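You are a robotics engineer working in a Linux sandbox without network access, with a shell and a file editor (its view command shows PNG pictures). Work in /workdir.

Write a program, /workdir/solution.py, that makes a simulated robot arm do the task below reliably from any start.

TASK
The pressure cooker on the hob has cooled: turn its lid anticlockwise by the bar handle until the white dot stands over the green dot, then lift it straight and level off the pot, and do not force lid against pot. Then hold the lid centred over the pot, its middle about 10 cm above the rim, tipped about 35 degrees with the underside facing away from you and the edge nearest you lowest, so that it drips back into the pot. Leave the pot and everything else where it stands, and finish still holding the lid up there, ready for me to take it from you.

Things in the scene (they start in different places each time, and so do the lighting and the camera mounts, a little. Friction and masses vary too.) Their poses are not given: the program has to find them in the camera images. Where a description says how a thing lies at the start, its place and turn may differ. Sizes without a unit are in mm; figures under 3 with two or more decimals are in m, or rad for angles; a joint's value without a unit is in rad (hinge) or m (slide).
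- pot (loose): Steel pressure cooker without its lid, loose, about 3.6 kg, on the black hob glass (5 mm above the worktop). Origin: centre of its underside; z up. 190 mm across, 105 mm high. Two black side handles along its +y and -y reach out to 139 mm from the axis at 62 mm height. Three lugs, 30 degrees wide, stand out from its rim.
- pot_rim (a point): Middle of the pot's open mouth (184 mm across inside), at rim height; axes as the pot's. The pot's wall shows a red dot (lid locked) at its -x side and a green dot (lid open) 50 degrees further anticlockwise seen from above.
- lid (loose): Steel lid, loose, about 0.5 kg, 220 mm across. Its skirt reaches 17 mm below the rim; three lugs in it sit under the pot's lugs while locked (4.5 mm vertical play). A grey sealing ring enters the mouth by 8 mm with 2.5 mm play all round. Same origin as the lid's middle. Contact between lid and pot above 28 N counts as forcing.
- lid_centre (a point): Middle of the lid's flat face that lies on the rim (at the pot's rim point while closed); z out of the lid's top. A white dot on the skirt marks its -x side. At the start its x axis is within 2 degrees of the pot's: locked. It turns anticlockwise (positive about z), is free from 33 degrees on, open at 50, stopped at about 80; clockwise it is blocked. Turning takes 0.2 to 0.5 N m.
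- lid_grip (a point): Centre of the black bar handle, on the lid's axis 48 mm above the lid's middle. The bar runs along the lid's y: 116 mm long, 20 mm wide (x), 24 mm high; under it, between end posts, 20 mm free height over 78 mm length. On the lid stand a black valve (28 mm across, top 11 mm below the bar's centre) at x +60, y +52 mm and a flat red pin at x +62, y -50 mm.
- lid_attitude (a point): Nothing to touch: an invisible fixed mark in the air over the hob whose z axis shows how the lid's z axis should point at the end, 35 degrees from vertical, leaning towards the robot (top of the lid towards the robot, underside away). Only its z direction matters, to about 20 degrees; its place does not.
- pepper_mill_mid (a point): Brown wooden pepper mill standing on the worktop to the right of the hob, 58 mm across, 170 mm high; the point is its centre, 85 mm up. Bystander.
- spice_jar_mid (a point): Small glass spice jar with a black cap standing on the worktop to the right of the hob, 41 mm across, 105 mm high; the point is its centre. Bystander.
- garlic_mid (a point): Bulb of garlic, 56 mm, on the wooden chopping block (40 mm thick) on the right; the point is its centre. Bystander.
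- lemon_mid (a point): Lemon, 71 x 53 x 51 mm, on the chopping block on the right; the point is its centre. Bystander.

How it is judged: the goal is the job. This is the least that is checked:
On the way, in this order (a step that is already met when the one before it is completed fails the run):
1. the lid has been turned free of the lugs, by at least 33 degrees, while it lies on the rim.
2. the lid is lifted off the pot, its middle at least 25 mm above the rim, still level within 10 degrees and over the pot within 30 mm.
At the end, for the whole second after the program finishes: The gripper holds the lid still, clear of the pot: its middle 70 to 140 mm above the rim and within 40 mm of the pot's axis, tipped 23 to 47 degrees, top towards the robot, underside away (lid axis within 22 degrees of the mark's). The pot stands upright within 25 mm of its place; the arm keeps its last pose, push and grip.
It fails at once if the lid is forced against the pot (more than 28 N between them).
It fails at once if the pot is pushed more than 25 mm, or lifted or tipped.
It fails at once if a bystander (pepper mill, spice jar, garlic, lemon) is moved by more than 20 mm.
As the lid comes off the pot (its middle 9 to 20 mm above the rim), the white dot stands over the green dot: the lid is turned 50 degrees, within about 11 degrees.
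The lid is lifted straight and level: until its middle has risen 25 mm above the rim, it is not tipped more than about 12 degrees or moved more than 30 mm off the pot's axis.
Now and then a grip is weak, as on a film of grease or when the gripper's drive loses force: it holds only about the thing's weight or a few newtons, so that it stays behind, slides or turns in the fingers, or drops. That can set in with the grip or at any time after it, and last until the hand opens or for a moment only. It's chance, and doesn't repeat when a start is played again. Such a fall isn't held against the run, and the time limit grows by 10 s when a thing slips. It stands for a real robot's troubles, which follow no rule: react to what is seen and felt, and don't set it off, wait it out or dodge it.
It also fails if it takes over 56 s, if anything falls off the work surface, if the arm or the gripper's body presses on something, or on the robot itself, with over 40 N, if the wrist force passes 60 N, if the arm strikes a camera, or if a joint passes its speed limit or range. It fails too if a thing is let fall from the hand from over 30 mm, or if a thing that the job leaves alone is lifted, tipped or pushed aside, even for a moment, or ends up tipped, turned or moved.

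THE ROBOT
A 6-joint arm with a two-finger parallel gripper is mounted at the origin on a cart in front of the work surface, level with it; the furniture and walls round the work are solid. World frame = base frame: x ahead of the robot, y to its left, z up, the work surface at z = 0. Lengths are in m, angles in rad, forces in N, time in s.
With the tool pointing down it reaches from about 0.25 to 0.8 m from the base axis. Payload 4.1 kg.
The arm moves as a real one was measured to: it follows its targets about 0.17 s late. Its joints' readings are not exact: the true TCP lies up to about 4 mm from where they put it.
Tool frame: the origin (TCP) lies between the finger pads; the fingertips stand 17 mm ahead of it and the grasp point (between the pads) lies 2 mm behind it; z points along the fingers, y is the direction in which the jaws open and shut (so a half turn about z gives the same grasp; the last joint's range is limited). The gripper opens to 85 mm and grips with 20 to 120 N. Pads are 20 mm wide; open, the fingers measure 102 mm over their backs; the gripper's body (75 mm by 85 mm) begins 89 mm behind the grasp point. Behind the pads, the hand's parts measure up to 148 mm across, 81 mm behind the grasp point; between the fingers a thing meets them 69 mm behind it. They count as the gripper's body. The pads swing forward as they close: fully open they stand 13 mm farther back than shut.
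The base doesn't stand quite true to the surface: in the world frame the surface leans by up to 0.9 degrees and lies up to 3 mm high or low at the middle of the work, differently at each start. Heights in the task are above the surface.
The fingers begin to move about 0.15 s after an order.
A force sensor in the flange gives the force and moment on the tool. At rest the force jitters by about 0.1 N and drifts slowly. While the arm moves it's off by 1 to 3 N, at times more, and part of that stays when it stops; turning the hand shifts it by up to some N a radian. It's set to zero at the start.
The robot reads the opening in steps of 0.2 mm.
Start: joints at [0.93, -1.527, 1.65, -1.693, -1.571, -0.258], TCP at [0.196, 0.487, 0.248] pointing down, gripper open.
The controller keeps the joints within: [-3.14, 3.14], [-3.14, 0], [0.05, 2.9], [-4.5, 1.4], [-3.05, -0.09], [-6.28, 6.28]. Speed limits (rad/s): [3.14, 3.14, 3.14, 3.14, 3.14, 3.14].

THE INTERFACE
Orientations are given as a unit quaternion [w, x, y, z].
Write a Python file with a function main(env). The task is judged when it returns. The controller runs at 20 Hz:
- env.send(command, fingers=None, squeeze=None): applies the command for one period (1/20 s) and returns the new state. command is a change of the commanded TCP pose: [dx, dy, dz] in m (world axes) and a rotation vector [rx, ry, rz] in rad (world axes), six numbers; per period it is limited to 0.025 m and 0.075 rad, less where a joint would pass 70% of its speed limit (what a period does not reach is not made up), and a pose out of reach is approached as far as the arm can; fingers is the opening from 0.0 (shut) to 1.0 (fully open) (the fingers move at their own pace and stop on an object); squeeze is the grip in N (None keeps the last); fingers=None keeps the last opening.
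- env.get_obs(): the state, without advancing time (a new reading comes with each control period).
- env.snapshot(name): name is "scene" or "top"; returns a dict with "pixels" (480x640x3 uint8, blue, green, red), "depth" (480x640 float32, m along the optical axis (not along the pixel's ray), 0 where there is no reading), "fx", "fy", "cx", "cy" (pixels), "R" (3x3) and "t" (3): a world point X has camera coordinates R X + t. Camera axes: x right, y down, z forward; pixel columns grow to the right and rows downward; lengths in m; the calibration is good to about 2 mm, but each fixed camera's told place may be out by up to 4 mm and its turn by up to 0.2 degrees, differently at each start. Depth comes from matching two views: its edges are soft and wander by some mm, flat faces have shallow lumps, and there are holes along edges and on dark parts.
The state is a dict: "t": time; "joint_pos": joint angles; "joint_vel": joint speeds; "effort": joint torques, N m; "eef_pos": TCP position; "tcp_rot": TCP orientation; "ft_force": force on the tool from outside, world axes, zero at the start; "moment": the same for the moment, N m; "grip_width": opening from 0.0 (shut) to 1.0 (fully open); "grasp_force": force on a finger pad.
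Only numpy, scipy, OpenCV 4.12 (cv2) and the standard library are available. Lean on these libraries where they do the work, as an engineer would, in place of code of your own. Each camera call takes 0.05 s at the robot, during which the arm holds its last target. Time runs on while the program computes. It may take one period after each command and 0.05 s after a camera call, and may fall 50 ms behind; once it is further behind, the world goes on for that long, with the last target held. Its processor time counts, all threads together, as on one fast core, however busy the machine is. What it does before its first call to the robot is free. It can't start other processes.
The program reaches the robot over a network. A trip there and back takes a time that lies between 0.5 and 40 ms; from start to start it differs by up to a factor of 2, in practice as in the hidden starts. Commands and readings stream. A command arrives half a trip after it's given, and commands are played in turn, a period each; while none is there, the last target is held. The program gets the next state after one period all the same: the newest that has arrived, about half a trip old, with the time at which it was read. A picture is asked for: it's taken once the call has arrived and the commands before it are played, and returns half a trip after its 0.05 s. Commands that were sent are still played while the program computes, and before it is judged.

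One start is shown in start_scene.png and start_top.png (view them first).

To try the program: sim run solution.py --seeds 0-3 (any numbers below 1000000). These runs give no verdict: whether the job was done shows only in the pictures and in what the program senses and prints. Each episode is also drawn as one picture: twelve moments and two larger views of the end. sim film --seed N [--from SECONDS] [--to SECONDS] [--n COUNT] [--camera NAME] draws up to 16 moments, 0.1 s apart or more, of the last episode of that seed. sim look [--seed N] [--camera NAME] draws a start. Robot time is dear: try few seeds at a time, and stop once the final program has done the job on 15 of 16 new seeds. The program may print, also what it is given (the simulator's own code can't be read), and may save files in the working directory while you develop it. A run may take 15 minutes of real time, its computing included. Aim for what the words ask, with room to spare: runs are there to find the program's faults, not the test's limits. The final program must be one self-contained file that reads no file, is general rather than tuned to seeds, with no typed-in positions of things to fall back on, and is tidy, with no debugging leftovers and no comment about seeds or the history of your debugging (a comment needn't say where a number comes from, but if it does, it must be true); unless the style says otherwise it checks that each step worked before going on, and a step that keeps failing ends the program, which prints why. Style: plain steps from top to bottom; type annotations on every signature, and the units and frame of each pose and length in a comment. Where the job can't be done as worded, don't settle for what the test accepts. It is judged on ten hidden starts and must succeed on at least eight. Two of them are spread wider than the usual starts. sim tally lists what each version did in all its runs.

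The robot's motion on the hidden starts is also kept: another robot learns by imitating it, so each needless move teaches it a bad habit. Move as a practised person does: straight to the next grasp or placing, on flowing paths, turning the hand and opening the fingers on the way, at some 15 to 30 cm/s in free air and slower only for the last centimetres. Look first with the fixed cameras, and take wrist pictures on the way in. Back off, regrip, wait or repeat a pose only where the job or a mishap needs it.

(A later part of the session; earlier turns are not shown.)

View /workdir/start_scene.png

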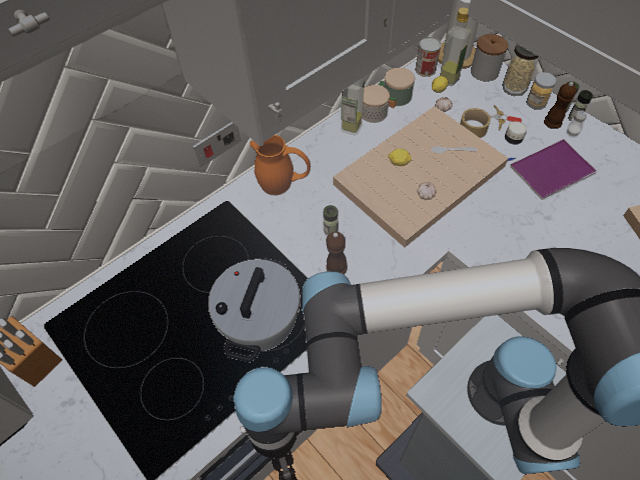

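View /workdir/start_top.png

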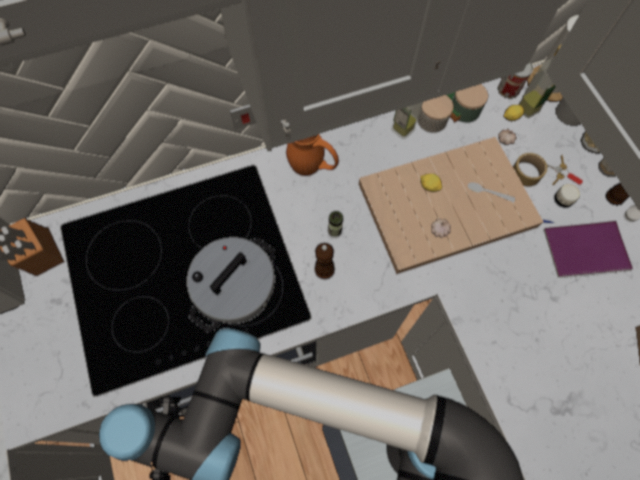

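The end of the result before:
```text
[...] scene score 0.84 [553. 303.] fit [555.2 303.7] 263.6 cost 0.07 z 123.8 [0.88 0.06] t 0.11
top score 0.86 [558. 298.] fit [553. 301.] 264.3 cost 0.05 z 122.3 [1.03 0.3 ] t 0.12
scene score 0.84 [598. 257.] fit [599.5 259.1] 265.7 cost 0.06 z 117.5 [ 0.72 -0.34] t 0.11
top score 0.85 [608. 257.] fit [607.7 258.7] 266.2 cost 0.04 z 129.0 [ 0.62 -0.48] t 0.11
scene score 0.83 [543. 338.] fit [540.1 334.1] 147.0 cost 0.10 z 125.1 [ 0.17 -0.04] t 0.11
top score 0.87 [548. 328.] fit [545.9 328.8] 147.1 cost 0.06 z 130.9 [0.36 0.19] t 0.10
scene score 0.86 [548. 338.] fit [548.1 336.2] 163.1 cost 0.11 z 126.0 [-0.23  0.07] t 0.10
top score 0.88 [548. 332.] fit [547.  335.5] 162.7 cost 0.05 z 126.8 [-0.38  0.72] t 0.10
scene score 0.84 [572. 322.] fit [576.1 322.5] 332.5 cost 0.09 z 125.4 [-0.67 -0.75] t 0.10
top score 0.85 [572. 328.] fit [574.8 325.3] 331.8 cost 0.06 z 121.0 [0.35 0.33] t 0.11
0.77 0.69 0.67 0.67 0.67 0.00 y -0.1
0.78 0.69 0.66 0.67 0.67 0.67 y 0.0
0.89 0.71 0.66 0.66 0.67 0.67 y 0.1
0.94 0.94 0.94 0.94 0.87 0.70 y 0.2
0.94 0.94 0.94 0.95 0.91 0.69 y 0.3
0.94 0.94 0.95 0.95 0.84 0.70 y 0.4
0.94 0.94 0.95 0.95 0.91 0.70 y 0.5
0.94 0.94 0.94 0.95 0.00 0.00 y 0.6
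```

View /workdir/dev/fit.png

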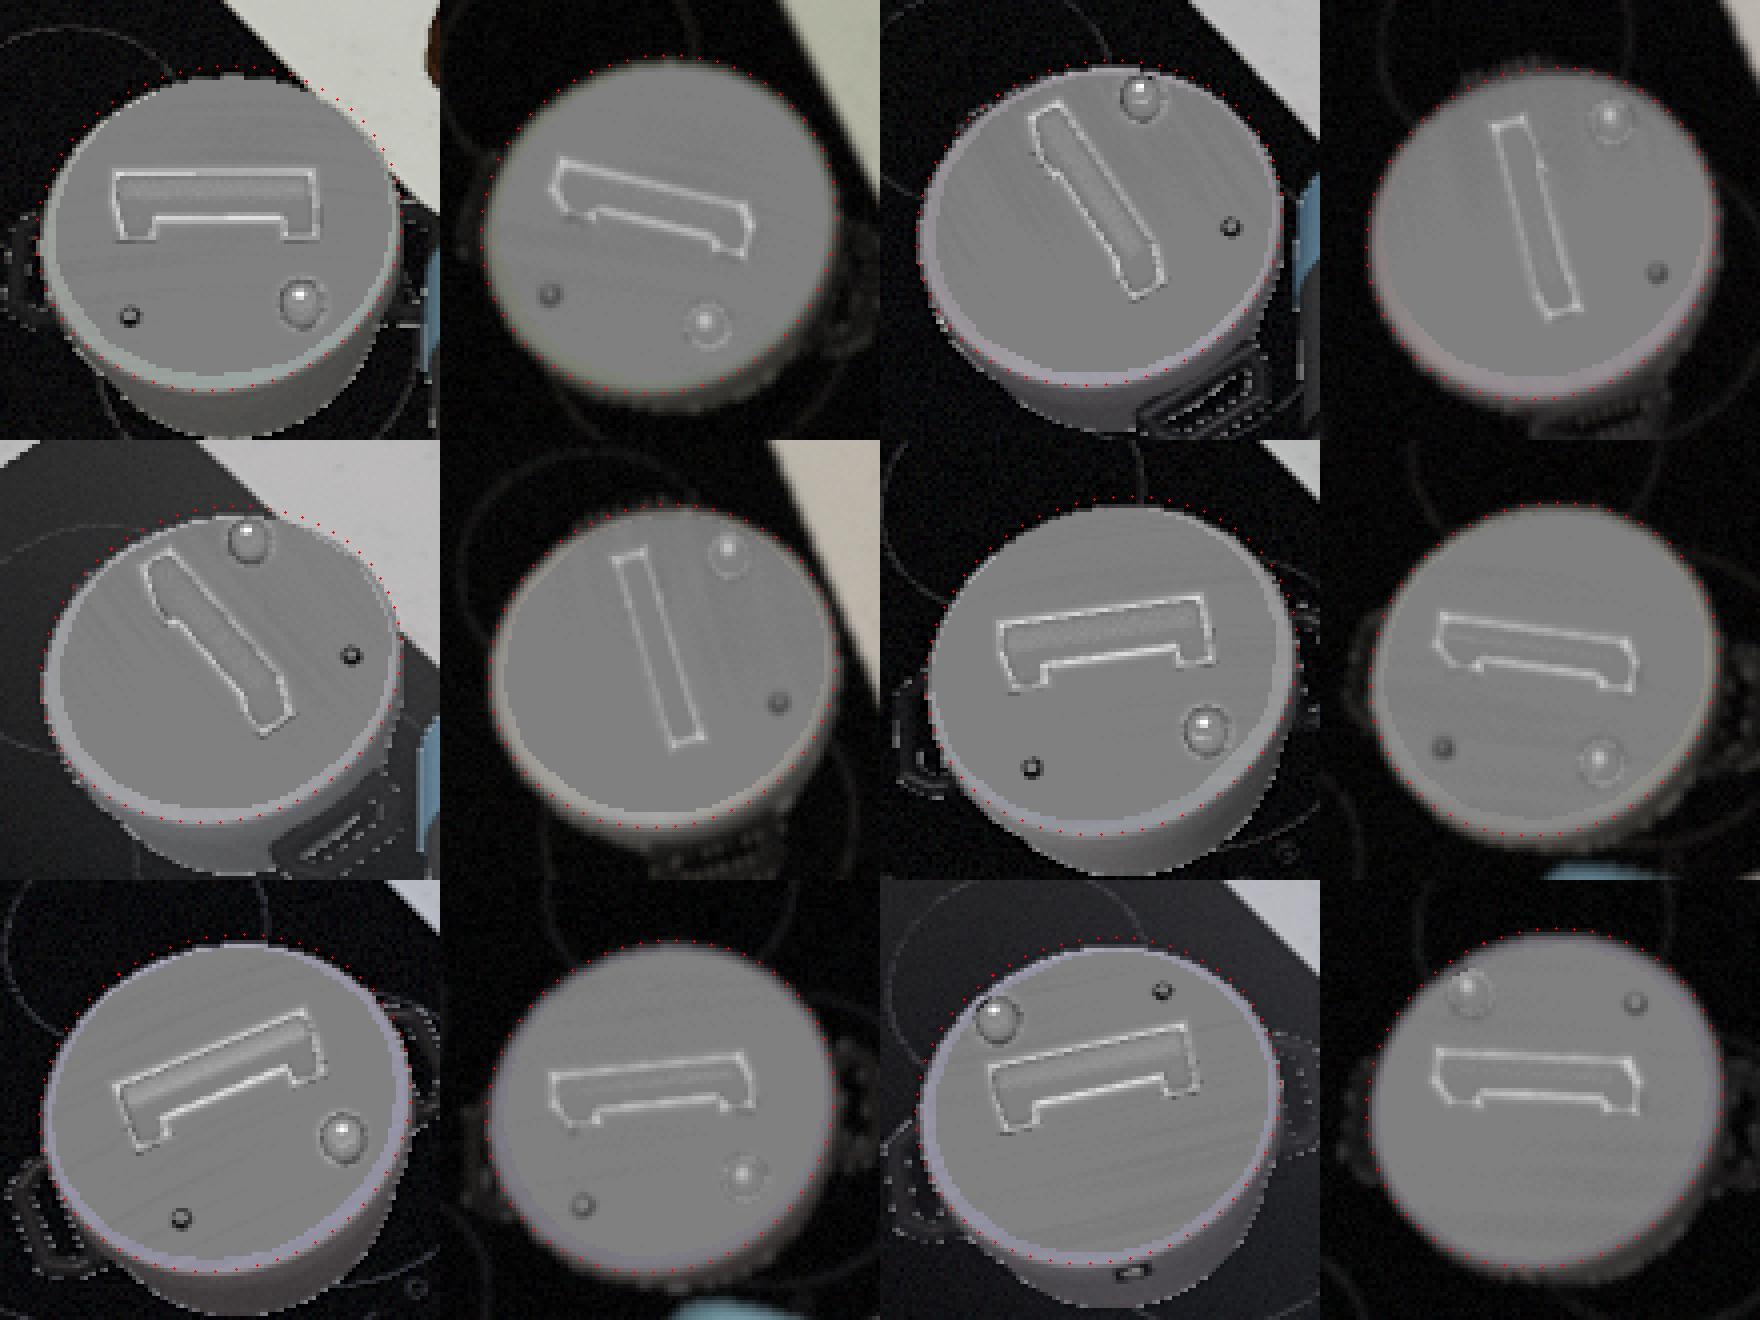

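```bash
cd /workdir; cat > dev/exp1.py <<'E'
import pickle,numpy as np,cv2,time,os
from scipy.optimize import least_squares
from scipy.spatial.transform import Rotation as Rot
src=open('dev/perc.py').read().split('tiles=[]')[0]; exec(src)
def find(s):
    W=cloud(s)
    m=(abs(W[...,2]-.126)<.02)&(s['depth']>0)&(np.hypot(W[...,0],W[...,1])<.9)
    g=np.zeros((360,360),np.float32); ij=((W[m][:,:2]+.9)/.005).astype(int); g[ij[:,0],ij[:,1]]=1
    k=cv2.getStructuringElement(cv2.MORPH_ELLIPSE,(45,45)).astype(np.float32)
    sc=cv2.filter2D(g,-1,k/k.sum()); c=(np.array(np.unravel_index(sc.argmax(),sc.shape))+.5)*.005-.9
    ring=np.c_[c[0]+.1*np.cos(np.linspace(0,6.28,40)),c[1]+.1*np.sin(np.linspace(0,6.28,40)),np.full(40,.12)]
    M=np.zeros((480,640),np.uint8);cv2.fillConvexPoly(M,proj(s,ring).round().astype(np.int32),1)
    v,u=np.nonzero(M);px=np.c_[u,v].astype(float);G=s['pixels'].max(2)[v,u].astype(float)
    hi,lo=np.median(G),np.percentile(G,4);dark=np.clip((hi-G)/(hi-lo),0,1)
    res=lambda x:render(s,px,np.array([x[0],x[1],.11]),Rot.from_rotvec([0,0,x[2]]).as_matrix())-dark
    ys=np.radians(np.arange(0,360,15));y0=ys[np.argmin([(res([*c,y])**2).sum() for y in ys])]
    return least_squares(res,[*c,y0],x_scale=[.001,.001,.02],ftol=1e-4).x
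def ease(u): u=np.clip(u,0,1); return u**3*(10-15*u+6*u*u)
def main(env):
    L=[];S={}
    o=env.get_obs();P=o['eef_pos'].copy();R=Rot.from_quat(o['tcp_rot'],scalar_first=True)
    def snap(k): S[k]=dict(scene=env.snapshot('scene'),top=env.snapshot('top'),obs=env.get_obs())
    def step(p,r,tag,f=None,sq=None):
        nonlocal P,R,o
        o=env.send(np.r_[p-P,(r*R.inv()).as_rotvec()],f,sq);P=p.copy();R=r;L.append(dict(o,tag=tag,P=P,f=f));return o
    snap('start');a,b=find(S['start']['scene']),find(S['start']['top']);x=(a+b)/2;print(a,b)
    y=R.as_matrix()[:,1];d=(x[2]-np.arctan2(y[1],y[0])+np.pi/2)%np.pi-np.pi/2
    P0,R0=P.copy(),R;G=np.array([x[0],x[1],.158])
    for i in range(1,53):
        t=i*.05;h=ease(t/2);v=ease((t-1.2)/1.4)
        step(P0+(G-P0)*[h,h,v],Rot.from_rotvec([0,0,d*h])*R0,'app',.5,20)
    for i in range(6):step(P,R,'settle')
    F0=o['ft_force'].copy()
    def give(g=.0003):
        F=o['ft_force']-F0;n=np.linalg.norm(F)
        return F/max(n,1e-6)*min(max(n-2,0)*g,.012)*.05
    for i in range(30):
        step(P+give(),R,'close',max(0,.5-i*.012),20)
    for i in range(10):step(P+give(),R,'sq',0,60)
    R1=R
    for i in range(1,41):step(P+give(),Rot.from_rotvec([0,0,np.radians(50)*ease(i/36)])*R1,'turn')
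    snap('turned')
    P1=P.copy();R1=R
    for i in range(1,31):step(P1+[0,0,.04*ease(i/26)],R,'lift')
    snap('lifted')
    az=np.arctan2(G[1],G[0])/2;ax=np.array([np.sin(az),-np.cos(az),0])
    for i in range(1,41):
        u=ease(i/32);T=Rot.from_rotvec(ax*np.radians(35)*u)
        step(P1+[0,0,.04+.06*u-.048]+T.apply([0,0,.048]),T*R1,'tilt')
    snap('end')
    pickle.dump((L,S),open('data/exp_%d.pkl'%len([f for f in os.listdir('data') if f.startswith('exp')]),'wb'))
E
cat > dev/show.py <<'E'
import pickle,sys,numpy as np
from scipy.spatial.transform import Rotation as Rot
np.set_printoptions(precision=1,suppress=True,floatmode='fixed',linewidth=200)
L,S=pickle.load(open(sys.argv[1],'rb'));st=int(sys.argv[2]);t0=float(sys.argv[3]) if len(sys.argv)>3 else 0;t1=float(sys.argv[4]) if len(sys.argv)>4 else 99
for o in L[::st]:
  if t0<=o['t']<=t1: print('%.2f'%o['t'],o['tag'],o['eef_pos']*1e3,(o['P']-o['eef_pos'])*1e3,'F',o['ft_force'],'M',o['moment']*10,'w %.1f g %.1f'%(o['grip_width']*85,o['grasp_force']),o['f'] and round(o['f']*85,1))
E
sim run dev/exp1.py --seeds 2; python3 dev/show.py data/exp_0.pkl 2 2; ls pics
```

```text
seed 2: ran (12.34 s, 0.22 s of it while the program computed)
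  peaks (forces smoothed over 0.04 s; joint_speed as a share of its limit): {'wrist_N': 6.79, 'joint_speed': 0.3}
  printed:
    [0.54011871 0.33411093 2.56626934] [0.54594559 0.32883243 2.56756728]
seed 2 drawn, picture: /workdir/pics/film_7_2.png
1 run
2.08 app [519.1 342.6 235.0] [ 18.4  -8.6 -14.4] F [ 0.4 -0.7 -0.6] M [-0.5 -0.7 -0.1] w 42.6 g 0.0 42.5
2.17 app [530.6 337.2 226.2] [ 11.1  -5.2 -17.1] F [ 0.4 -0.2  0.6] M [-0.4 -0.9 -0.1] w 42.6 g 0.0 42.5
2.27 app [537.7 334.0 215.7] [  5.3  -2.5 -18.6] F [ 0.7 -0.7  0.3] M [-0.4 -0.5  0.0] w 42.6 g 0.0 42.5
2.38 app [541.2 332.4 204.3] [  1.8  -0.9 -18.8] F [-0.6 -0.6  0.3] M [-0.1 -0.3  0.0] w 42.6 g 0.0 42.5
2.48 app [542.5 331.8 192.7] [  0.5  -0.3 -17.4] F [-0.6 -1.1 -0.6] M [ 0.1 -0.2  0.1] w 42.6 g 0.0 42.5
2.58 app [542.9 331.6 182.0] [  0.1  -0.1 -14.7] F [-0.1 -0.4  1.2] M [ 0.1 -0.2 -0.1] w 42.6 g 0.0 42.5
2.67 app [543.0 331.5 173.0] [  0.0  -0.0 -11.1] F [-0.9 -0.5 -0.1] M [-0.0  0.0 -0.1] w 42.6 g 0.0 42.5
2.77 app [543.0 331.5 166.1] [ 0.0  0.0 -7.1] F [ 0.2  0.2 -0.5] M [-0.1 -0.1 -0.1] w 42.6 g 0.0 42.5
2.88 app [543.0 331.5 161.6] [ 0.0 -0.0 -3.6] F [-0.5 -0.4 -0.6] M [ 0.1 -0.1 -0.1] w 42.6 g 0.0 42.5
2.98 settle [543.0 331.5 159.3] [ 0.0  0.0 -1.3] F [ 0.1 -0.8 -0.2] M [ 0.1 -0.1 -0.1] w 42.6 g 0.0 None
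3.08 settle [543.0 331.5 158.4] [ 0.0  0.0 -0.4] F [-0.1 -1.2  0.2] M [ 0.1  0.1 -0.1] w 42.6 g 0.0 None
3.17 settle [543.0 331.5 158.1] [-0.0 -0.0 -0.1] F [ 0.0 -1.0  0.3] M [-0.0 -0.0 -0.3] w 42.6 g 0.0 None
3.27 close [543.0 331.5 158.0] [-0.0 -0.0 -0.0] F [-0.1 -1.1  0.2] M [-0.1  0.0 -0.1] w 42.6 g 0.0 42.5
3.38 close [543.0 331.5 158.0] [ 0.0 -0.0 -0.0] F [ 0.3 -1.1  0.7] M [ 0.0  0.2 -0.2] w 42.6 g 0.0 40.5
3.48 close [543.0 331.5 158.0] [ 0.0 -0.0  0.0] F [ 0.3 -1.1  0.7] M [-0.1 -0.1 -0.2] w 41.5 g 0.0 38.4
3.58 close [543.0 331.5 158.0] [-0.0 -0.0  0.0] F [ 0.3 -1.0  0.6] M [ 0.0 -0.1 -0.3] w 39.4 g 0.0 36.4
3.67 close [543.0 331.5 158.0] [-0.0  0.0 -0.0] F [ 0.2 -1.2  0.7] M [ 0.0 -0.0 -0.1] w 37.4 g 0.0 34.3
3.77 close [543.0 331.5 158.0] [-0.0 -0.0 -0.0] F [ 0.2 -1.1  0.6] M [ 0.1 -0.2  0.1] w 35.4 g 0.0 32.3
3.88 close [543.0 331.5 158.0] [-0.0 -0.0 -0.0] F [ 0.3 -1.0  0.6] M [-0.1  0.0 -0.2] w 33.3 g 0.0 30.3
3.98 close [543.1 331.5 158.0] [-0.0 -0.0 -0.0] F [ 0.2 -1.1  0.8] M [ 0.0 -0.1 -0.1] w 31.3 g 0.0 28.2
4.08 close [543.0 331.5 158.0] [-0.0 -0.0  0.0] F [ 0.4 -1.2  0.6] M [-0.1  0.1  0.1] w 29.3 g 0.0 26.2
4.17 close [543.0 331.5 158.0] [-0.0 -0.0 -0.0] F [ 0.4 -1.2  0.7] M [ 0.1 -0.2  0.2] w 27.2 g 0.0 24.1
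4.28 close [543.1 331.4 158.0] [-0.1  0.1 -0.0] F [ 1.2 -1.6  0.9] M [-1.5 -2.2 -0.0] w 25.2 g 0.4 22.1
4.38 close [543.2 331.4 158.1] [-0.1  0.0 -0.1] F [ 1.7 -1.3  1.6] M [-1.7 -2.7  0.1] w 23.1 g 0.5 20.1
4.47 close [543.2 331.4 158.2] [-0.2  0.1 -0.2] F [ 2.1 -1.0  2.2] M [-2.7 -3.8  0.1] w 21.1 g 0.8 18.0
4.58 close [543.4 331.3 158.3] [-0.3  0.2 -0.3] F [ 2.7 -1.3  2.8] M [-3.9 -5.3  1.7] w 19.3 g 13.2 16.0
4.67 close [543.4 331.3 158.3] [-0.3  0.2 -0.3] F [ 2.2 -2.1  3.3] M [-4.6 -4.4  1.9] w 18.9 g 20.2 13.9
4.78 sq [543.5 331.3 158.5] [-0.3  0.1 -0.4] F [ 2.4 -2.0  4.5] M [-4.8 -3.1  1.9] w 16.8 g 60.8 0
4.88 sq [543.5 331.3 158.6] [-0.3  0.1 -0.4] F [ 1.8 -2.1  4.6] M [-4.4 -2.7  1.8] w 16.8 g 60.9 0
4.97 sq [543.5 331.3 158.6] [-0.3  0.1 -0.3] F [ 1.5 -1.9  4.1] M [-4.0 -2.8  1.8] w 16.8 g 60.8 0
5.08 sq [543.5 331.3 158.6] [-0.3  0.1 -0.3] F [ 1.7 -1.4  3.7] M [-3.3 -3.0  2.1] w 16.8 g 60.8 0
5.17 sq [543.5 331.3 158.6] [-0.2  0.1 -0.3] F [ 1.7 -1.1  3.0] M [-3.3 -3.0  1.9] w 16.8 g 60.7 0
5.28 turn [543.5 331.3 158.6] [-0.2  0.1 -0.2] F [ 1.6 -1.5  2.9] M [-2.9 -3.1  1.8] w 16.8 g 60.7 None
5.38 turn [543.5 331.3 158.6] [-0.2  0.1 -0.2] F [ 1.6 -1.0  2.6] M [-2.8 -3.0  1.5] w 16.8 g 60.6 None
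5.47 turn [543.5 331.3 158.6] [-0.2  0.1 -0.2] F [ 1.6 -1.3  2.3] M [-2.1 -3.1  0.1] w 16.8 g 60.6 None
5.58 turn [543.5 331.4 158.6] [-0.2  0.1 -0.2] F [ 0.2 -0.5  2.2] M [-1.0 -1.9 -1.6] w 16.8 g 60.6 None
5.67 turn [543.4 331.4 158.6] [-0.2  0.0 -0.2] F [ 0.2 -1.0  2.1] M [-0.1 -0.3 -1.2] w 16.8 g 60.6 None
5.78 turn [543.4 331.5 158.6] [-0.1 -0.0 -0.2] F [-0.1 -1.0  2.7] M [-0.2 -0.2 -1.4] w 16.8 g 60.6 None
5.88 turn [543.4 331.4 158.6] [-0.1 -0.0 -0.2] F [-0.1 -1.1  2.2] M [-0.1 -0.1 -1.3] w 16.8 g 60.6 None
5.97 turn [543.4 331.4 158.6] [-0.1 -0.0 -0.2] F [-0.5 -0.1  1.7] M [-0.2 -0.3 -1.2] w 16.8 g 60.6 None
6.08 turn [543.4 331.4 158.6] [-0.1 -0.0 -0.2] F [-0.7  0.0  2.5] M [-0.3 -0.6 -1.1] w 16.8 g 60.5 None
6.17 turn [543.4 331.4 158.6] [-0.1 -0.0 -0.2] F [0.3 0.6 1.8] M [-0.3 -0.7 -1.0] w 16.8 g 60.5 None
6.28 turn [543.4 331.4 158.6] [-0.1 -0.0 -0.2] F [ 0.3 -1.3  1.0] M [-0.2 -0.8 -1.0] w 16.8 g 60.5 None
6.38 turn [543.4 331.5 158.6] [-0.1 -0.0 -0.2] F [-0.2  1.0  1.2] M [-0.2 -1.6 -1.0] w 16.8 g 60.5 None
6.47 turn [543.4 331.5 158.6] [-0.1 -0.0 -0.2] F [0.1 0.7 1.2] M [-0.2 -1.8 -0.8] w 16.8 g 60.5 None
6.58 turn [543.4 331.4 158.6] [-0.1 -0.0 -0.2] F [0.6 0.4 0.2] M [-0.0 -1.9 -0.8] w 16.8 g 60.5 None
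6.67 turn [543.4 331.5 158.6] [-0.1 -0.0 -0.2] F [0.2 0.4 0.5] M [-0.1 -2.1 -0.9] w 16.8 g 60.5 None
6.78 turn [543.4 331.4 158.6] [-0.1  0.0 -0.2] F [-0.8  0.6  1.8] M [-1.0  1.6 -1.3] w 16.8 g 60.6 None
6.88 turn [543.3 331.4 158.6] [ 0.0  0.0 -0.1] F [-2.2  0.1  3.6] M [-2.1  5.0 -1.5] w 16.8 g 60.6 None
6.97 turn [543.2 331.4 158.6] [ 0.1  0.0 -0.1] F [-3.7 -0.8  3.0] M [-3.9  7.4 -2.2] w 16.8 g 60.7 None
7.08 turn [543.1 331.4 158.6] [ 0.1  0.1 -0.1] F [-3.4 -1.0  2.4] M [-4.9  7.4 -2.2] w 16.8 g 60.6 None
7.17 turn [543.1 331.4 158.6] [ 0.0  0.1 -0.1] F [-3.2 -0.5  2.4] M [-5.1  6.4 -2.1] w 16.8 g 60.6 None
7.38 lift [543.1 331.4 158.7] [ 0.0  0.1 -0.1] F [-3.0 -0.4  1.6] M [-4.5  4.6 -1.6] w 16.8 g 60.5 None
7.47 lift [543.0 331.4 158.6] [0.1 0.1 0.4] F [-3.0 -0.4  1.1] M [-4.0  3.9 -1.6] w 16.8 g 60.4 None
7.58 lift [543.0 331.4 158.8] [0.1 0.1 1.9] F [-1.0  0.2 -1.7] M [-2.4  0.2 -0.4] w 16.8 g 60.2 None
7.67 lift [542.9 331.4 159.6] [0.2 0.1 3.9] F [ 0.1  0.6 -4.8] M [ 0.3  0.2 -0.0] w 16.8 g 59.9 None
7.78 lift [542.9 331.5 161.7] [0.2 0.1 6.0] F [-0.1  1.9 -5.1] M [0.2 0.1 0.3] w 16.8 g 59.9 None
7.88 lift [542.9 331.4 165.1] [0.2 0.1 7.8] F [-0.1  0.4 -4.8] M [0.2 0.1 0.0] w 16.8 g 59.9 None
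7.97 lift [542.9 331.4 169.6] [0.2 0.1 9.0] F [ 0.1  0.7 -4.3] M [0.3 0.0 0.1] w 16.8 g 59.9 None
8.07 lift [542.9 331.4 174.8] [0.2 0.1 9.5] F [-0.5  1.5 -3.3] M [0.3 0.1 0.2] w 16.8 g 59.9 None
8.18 lift [542.9 331.5 180.3] [0.2 0.0 9.1] F [ 0.0  0.6 -4.8] M [0.3 0.1 0.2] w 16.8 g 59.9 None
8.28 lift [543.0 331.5 185.6] [0.2 0.1 8.0] F [-0.1  0.7 -4.4] M [0.1 0.1 0.0] w 16.8 g 59.9 None
8.38 lift [543.0 331.5 190.2] [0.1 0.0 6.2] F [-0.1  1.1 -4.6] M [0.3 0.2 0.2] w 16.8 g 59.9 None
8.47 lift [543.0 331.5 193.8] [0.1 0.0 4.2] F [ 1.1  0.4 -4.0] M [0.1 0.0 0.3] w 16.8 g 59.9 None
8.57 lift [543.0 331.5 196.2] [0.1 0.0 2.3] F [ 0.1  0.6 -5.4] M [ 0.2 -0.1  0.1] w 16.8 g 59.9 None
8.68 lift [542.9 331.5 197.4] [0.2 0.0 1.1] F [ 0.4  1.1 -4.4] M [0.2 0.1 0.1] w 16.8 g 59.9 None
8.78 lift [542.9 331.5 197.9] [0.2 0.0 0.7] F [ 0.4  0.5 -4.8] M [ 0.1  0.1 -0.0] w 16.8 g 59.9 None
8.98 tilt [542.9 331.5 198.1] [0.2 0.1 0.5] F [ 0.7  0.6 -4.8] M [0.1 0.2 0.2] w 16.8 g 59.9 None
9.08 tilt [542.9 331.5 198.1] [-0.0 -0.0  0.9] F [ 0.8  0.9 -5.0] M [0.2 0.1 0.1] w 16.8 g 59.9 None
9.18 tilt [542.8 331.4 198.4] [-0.6 -0.1  2.0] F [ 0.7  0.4 -5.2] M [0.6 0.1 0.2] w 16.8 g 59.9 None
9.28 tilt [542.4 331.3 199.3] [-1.4 -0.3  3.7] F [ 1.0  0.4 -5.0] M [ 0.3  0.1 -0.1] w 16.8 g 59.9 None
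9.38 tilt [541.5 331.0 201.2] [-2.4 -0.6  5.6] F [-0.3  1.2 -4.4] M [0.1 0.6 0.3] w 16.8 g 60.0 None
9.48 tilt [540.1 330.6 204.2] [-3.4 -0.9  7.5] F [ 0.1  1.4 -4.9] M [-0.4  1.5  0.2] w 16.8 g 59.9 None
9.58 tilt [538.2 330.1 208.4] [-4.2 -1.2  9.0] F [ 1.4  1.2 -5.2] M [-0.9  3.0  0.2] w 16.8 g 59.9 None
9.68 tilt [535.7 329.4 213.4] [-4.9 -1.4  9.9] F [ 1.4  0.6 -4.8] M [-1.1  4.9  0.1] w 16.8 g 59.9 None
9.78 tilt [532.9 328.7 219.1] [-5.2 -1.5 10.3] F [-0.3  0.6 -4.3] M [-1.7  6.7  0.2] w 16.8 g 59.9 None
9.88 tilt [529.9 327.8 224.9] [-5.2 -1.5 10.0] F [ 0.0  0.9 -4.9] M [-2.2  8.6  0.4] w 16.8 g 60.0 None
9.98 tilt [526.9 327.0 230.5] [-4.8 -1.4  9.3] F [-0.3  0.8 -3.4] M [-2.7 10.6  0.0] w 16.8 g 60.0 None
10.08 tilt [524.0 326.2 235.7] [-4.1 -1.2  8.1] F [-0.3  0.6 -3.8] M [-3.4 12.5  0.1] w 16.8 g 60.0 None
10.18 tilt [521.6 325.5 240.1] [-3.2 -1.0  6.6] F [-1.2 -0.2 -3.9] M [-3.9 13.9  0.1] w 16.8 g 60.0 None
10.28 tilt [519.5 324.9 243.6] [-2.2 -0.7  5.0] F [-0.4  0.7 -3.7] M [-4.1 15.2  0.2] w 16.8 g 60.0 None
10.38 tilt [518.0 324.5 246.2] [-1.2 -0.4  3.4] F [-1.0  1.3 -3.2] M [-4.3 16.0  0.4] w 16.8 g 60.0 None
10.48 tilt [517.0 324.2 247.8] [-0.4 -0.2  2.1] F [-1.1  0.6 -4.3] M [-4.6 16.4  0.2] w 16.8 g 60.0 None
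10.58 tilt [516.6 324.1 248.7] [ 0.0 -0.0  1.2] F [-0.1  0.2 -3.8] M [-4.7 17.0  0.2] w 16.8 g 60.0 None
10.68 tilt [516.4 324.0 249.0] [0.2 0.0 0.9] F [-0.1  1.2 -3.9] M [-4.7 16.7  0.4] w 16.8 g 60.0 None
10.78 tilt [516.4 324.0 249.1] [0.2 0.1 0.8] F [ 0.1  1.1 -3.6] M [-4.7 16.9  0.3] w 16.8 g 60.0 None
10.88 tilt [516.3 324.0 249.1] [0.3 0.1 0.8] F [-0.3  0.5 -3.8] M [-4.6 16.9  0.2] w 16.8 g 60.0 None
film_7_2.png
```

View /workdir/pics/film_7_2.png

```bash
cd /workdir; cat > dev/snaps.py <<'E'
import pickle,sys,numpy as np,cv2
exec(open('dev/perc.py').read().split('tiles=[]')[0])
L,S=pickle.load(open(sys.argv[1],'rb'));G=[o for o in L if o['tag']=='sq'][0]['eef_pos']
rows=[]
for k in list(S)[1:]:
  r=[]
  for cam in('scene','top'):
    s=S[k][cam];u,v=proj(s,G).astype(int);W=cloud(s)
    h=cv2.applyColorMap(np.clip(W[...,2]/0.35*255,0,255).astype(np.uint8),cv2.COLORMAP_TURBO);h[s['depth']==0]=0
    r+=[cv2.resize(i[v-80:v+80,u-80:u+80],None,fx=3,fy=3) for i in(s['pixels'],h)]
  rows.append(np.hstack(r))
cv2.imwrite('dev/snaps.png',np.vstack(rows))
E
python3 dev/snaps.py data/exp_0.pkl
```

View /workdir/dev/snaps.png

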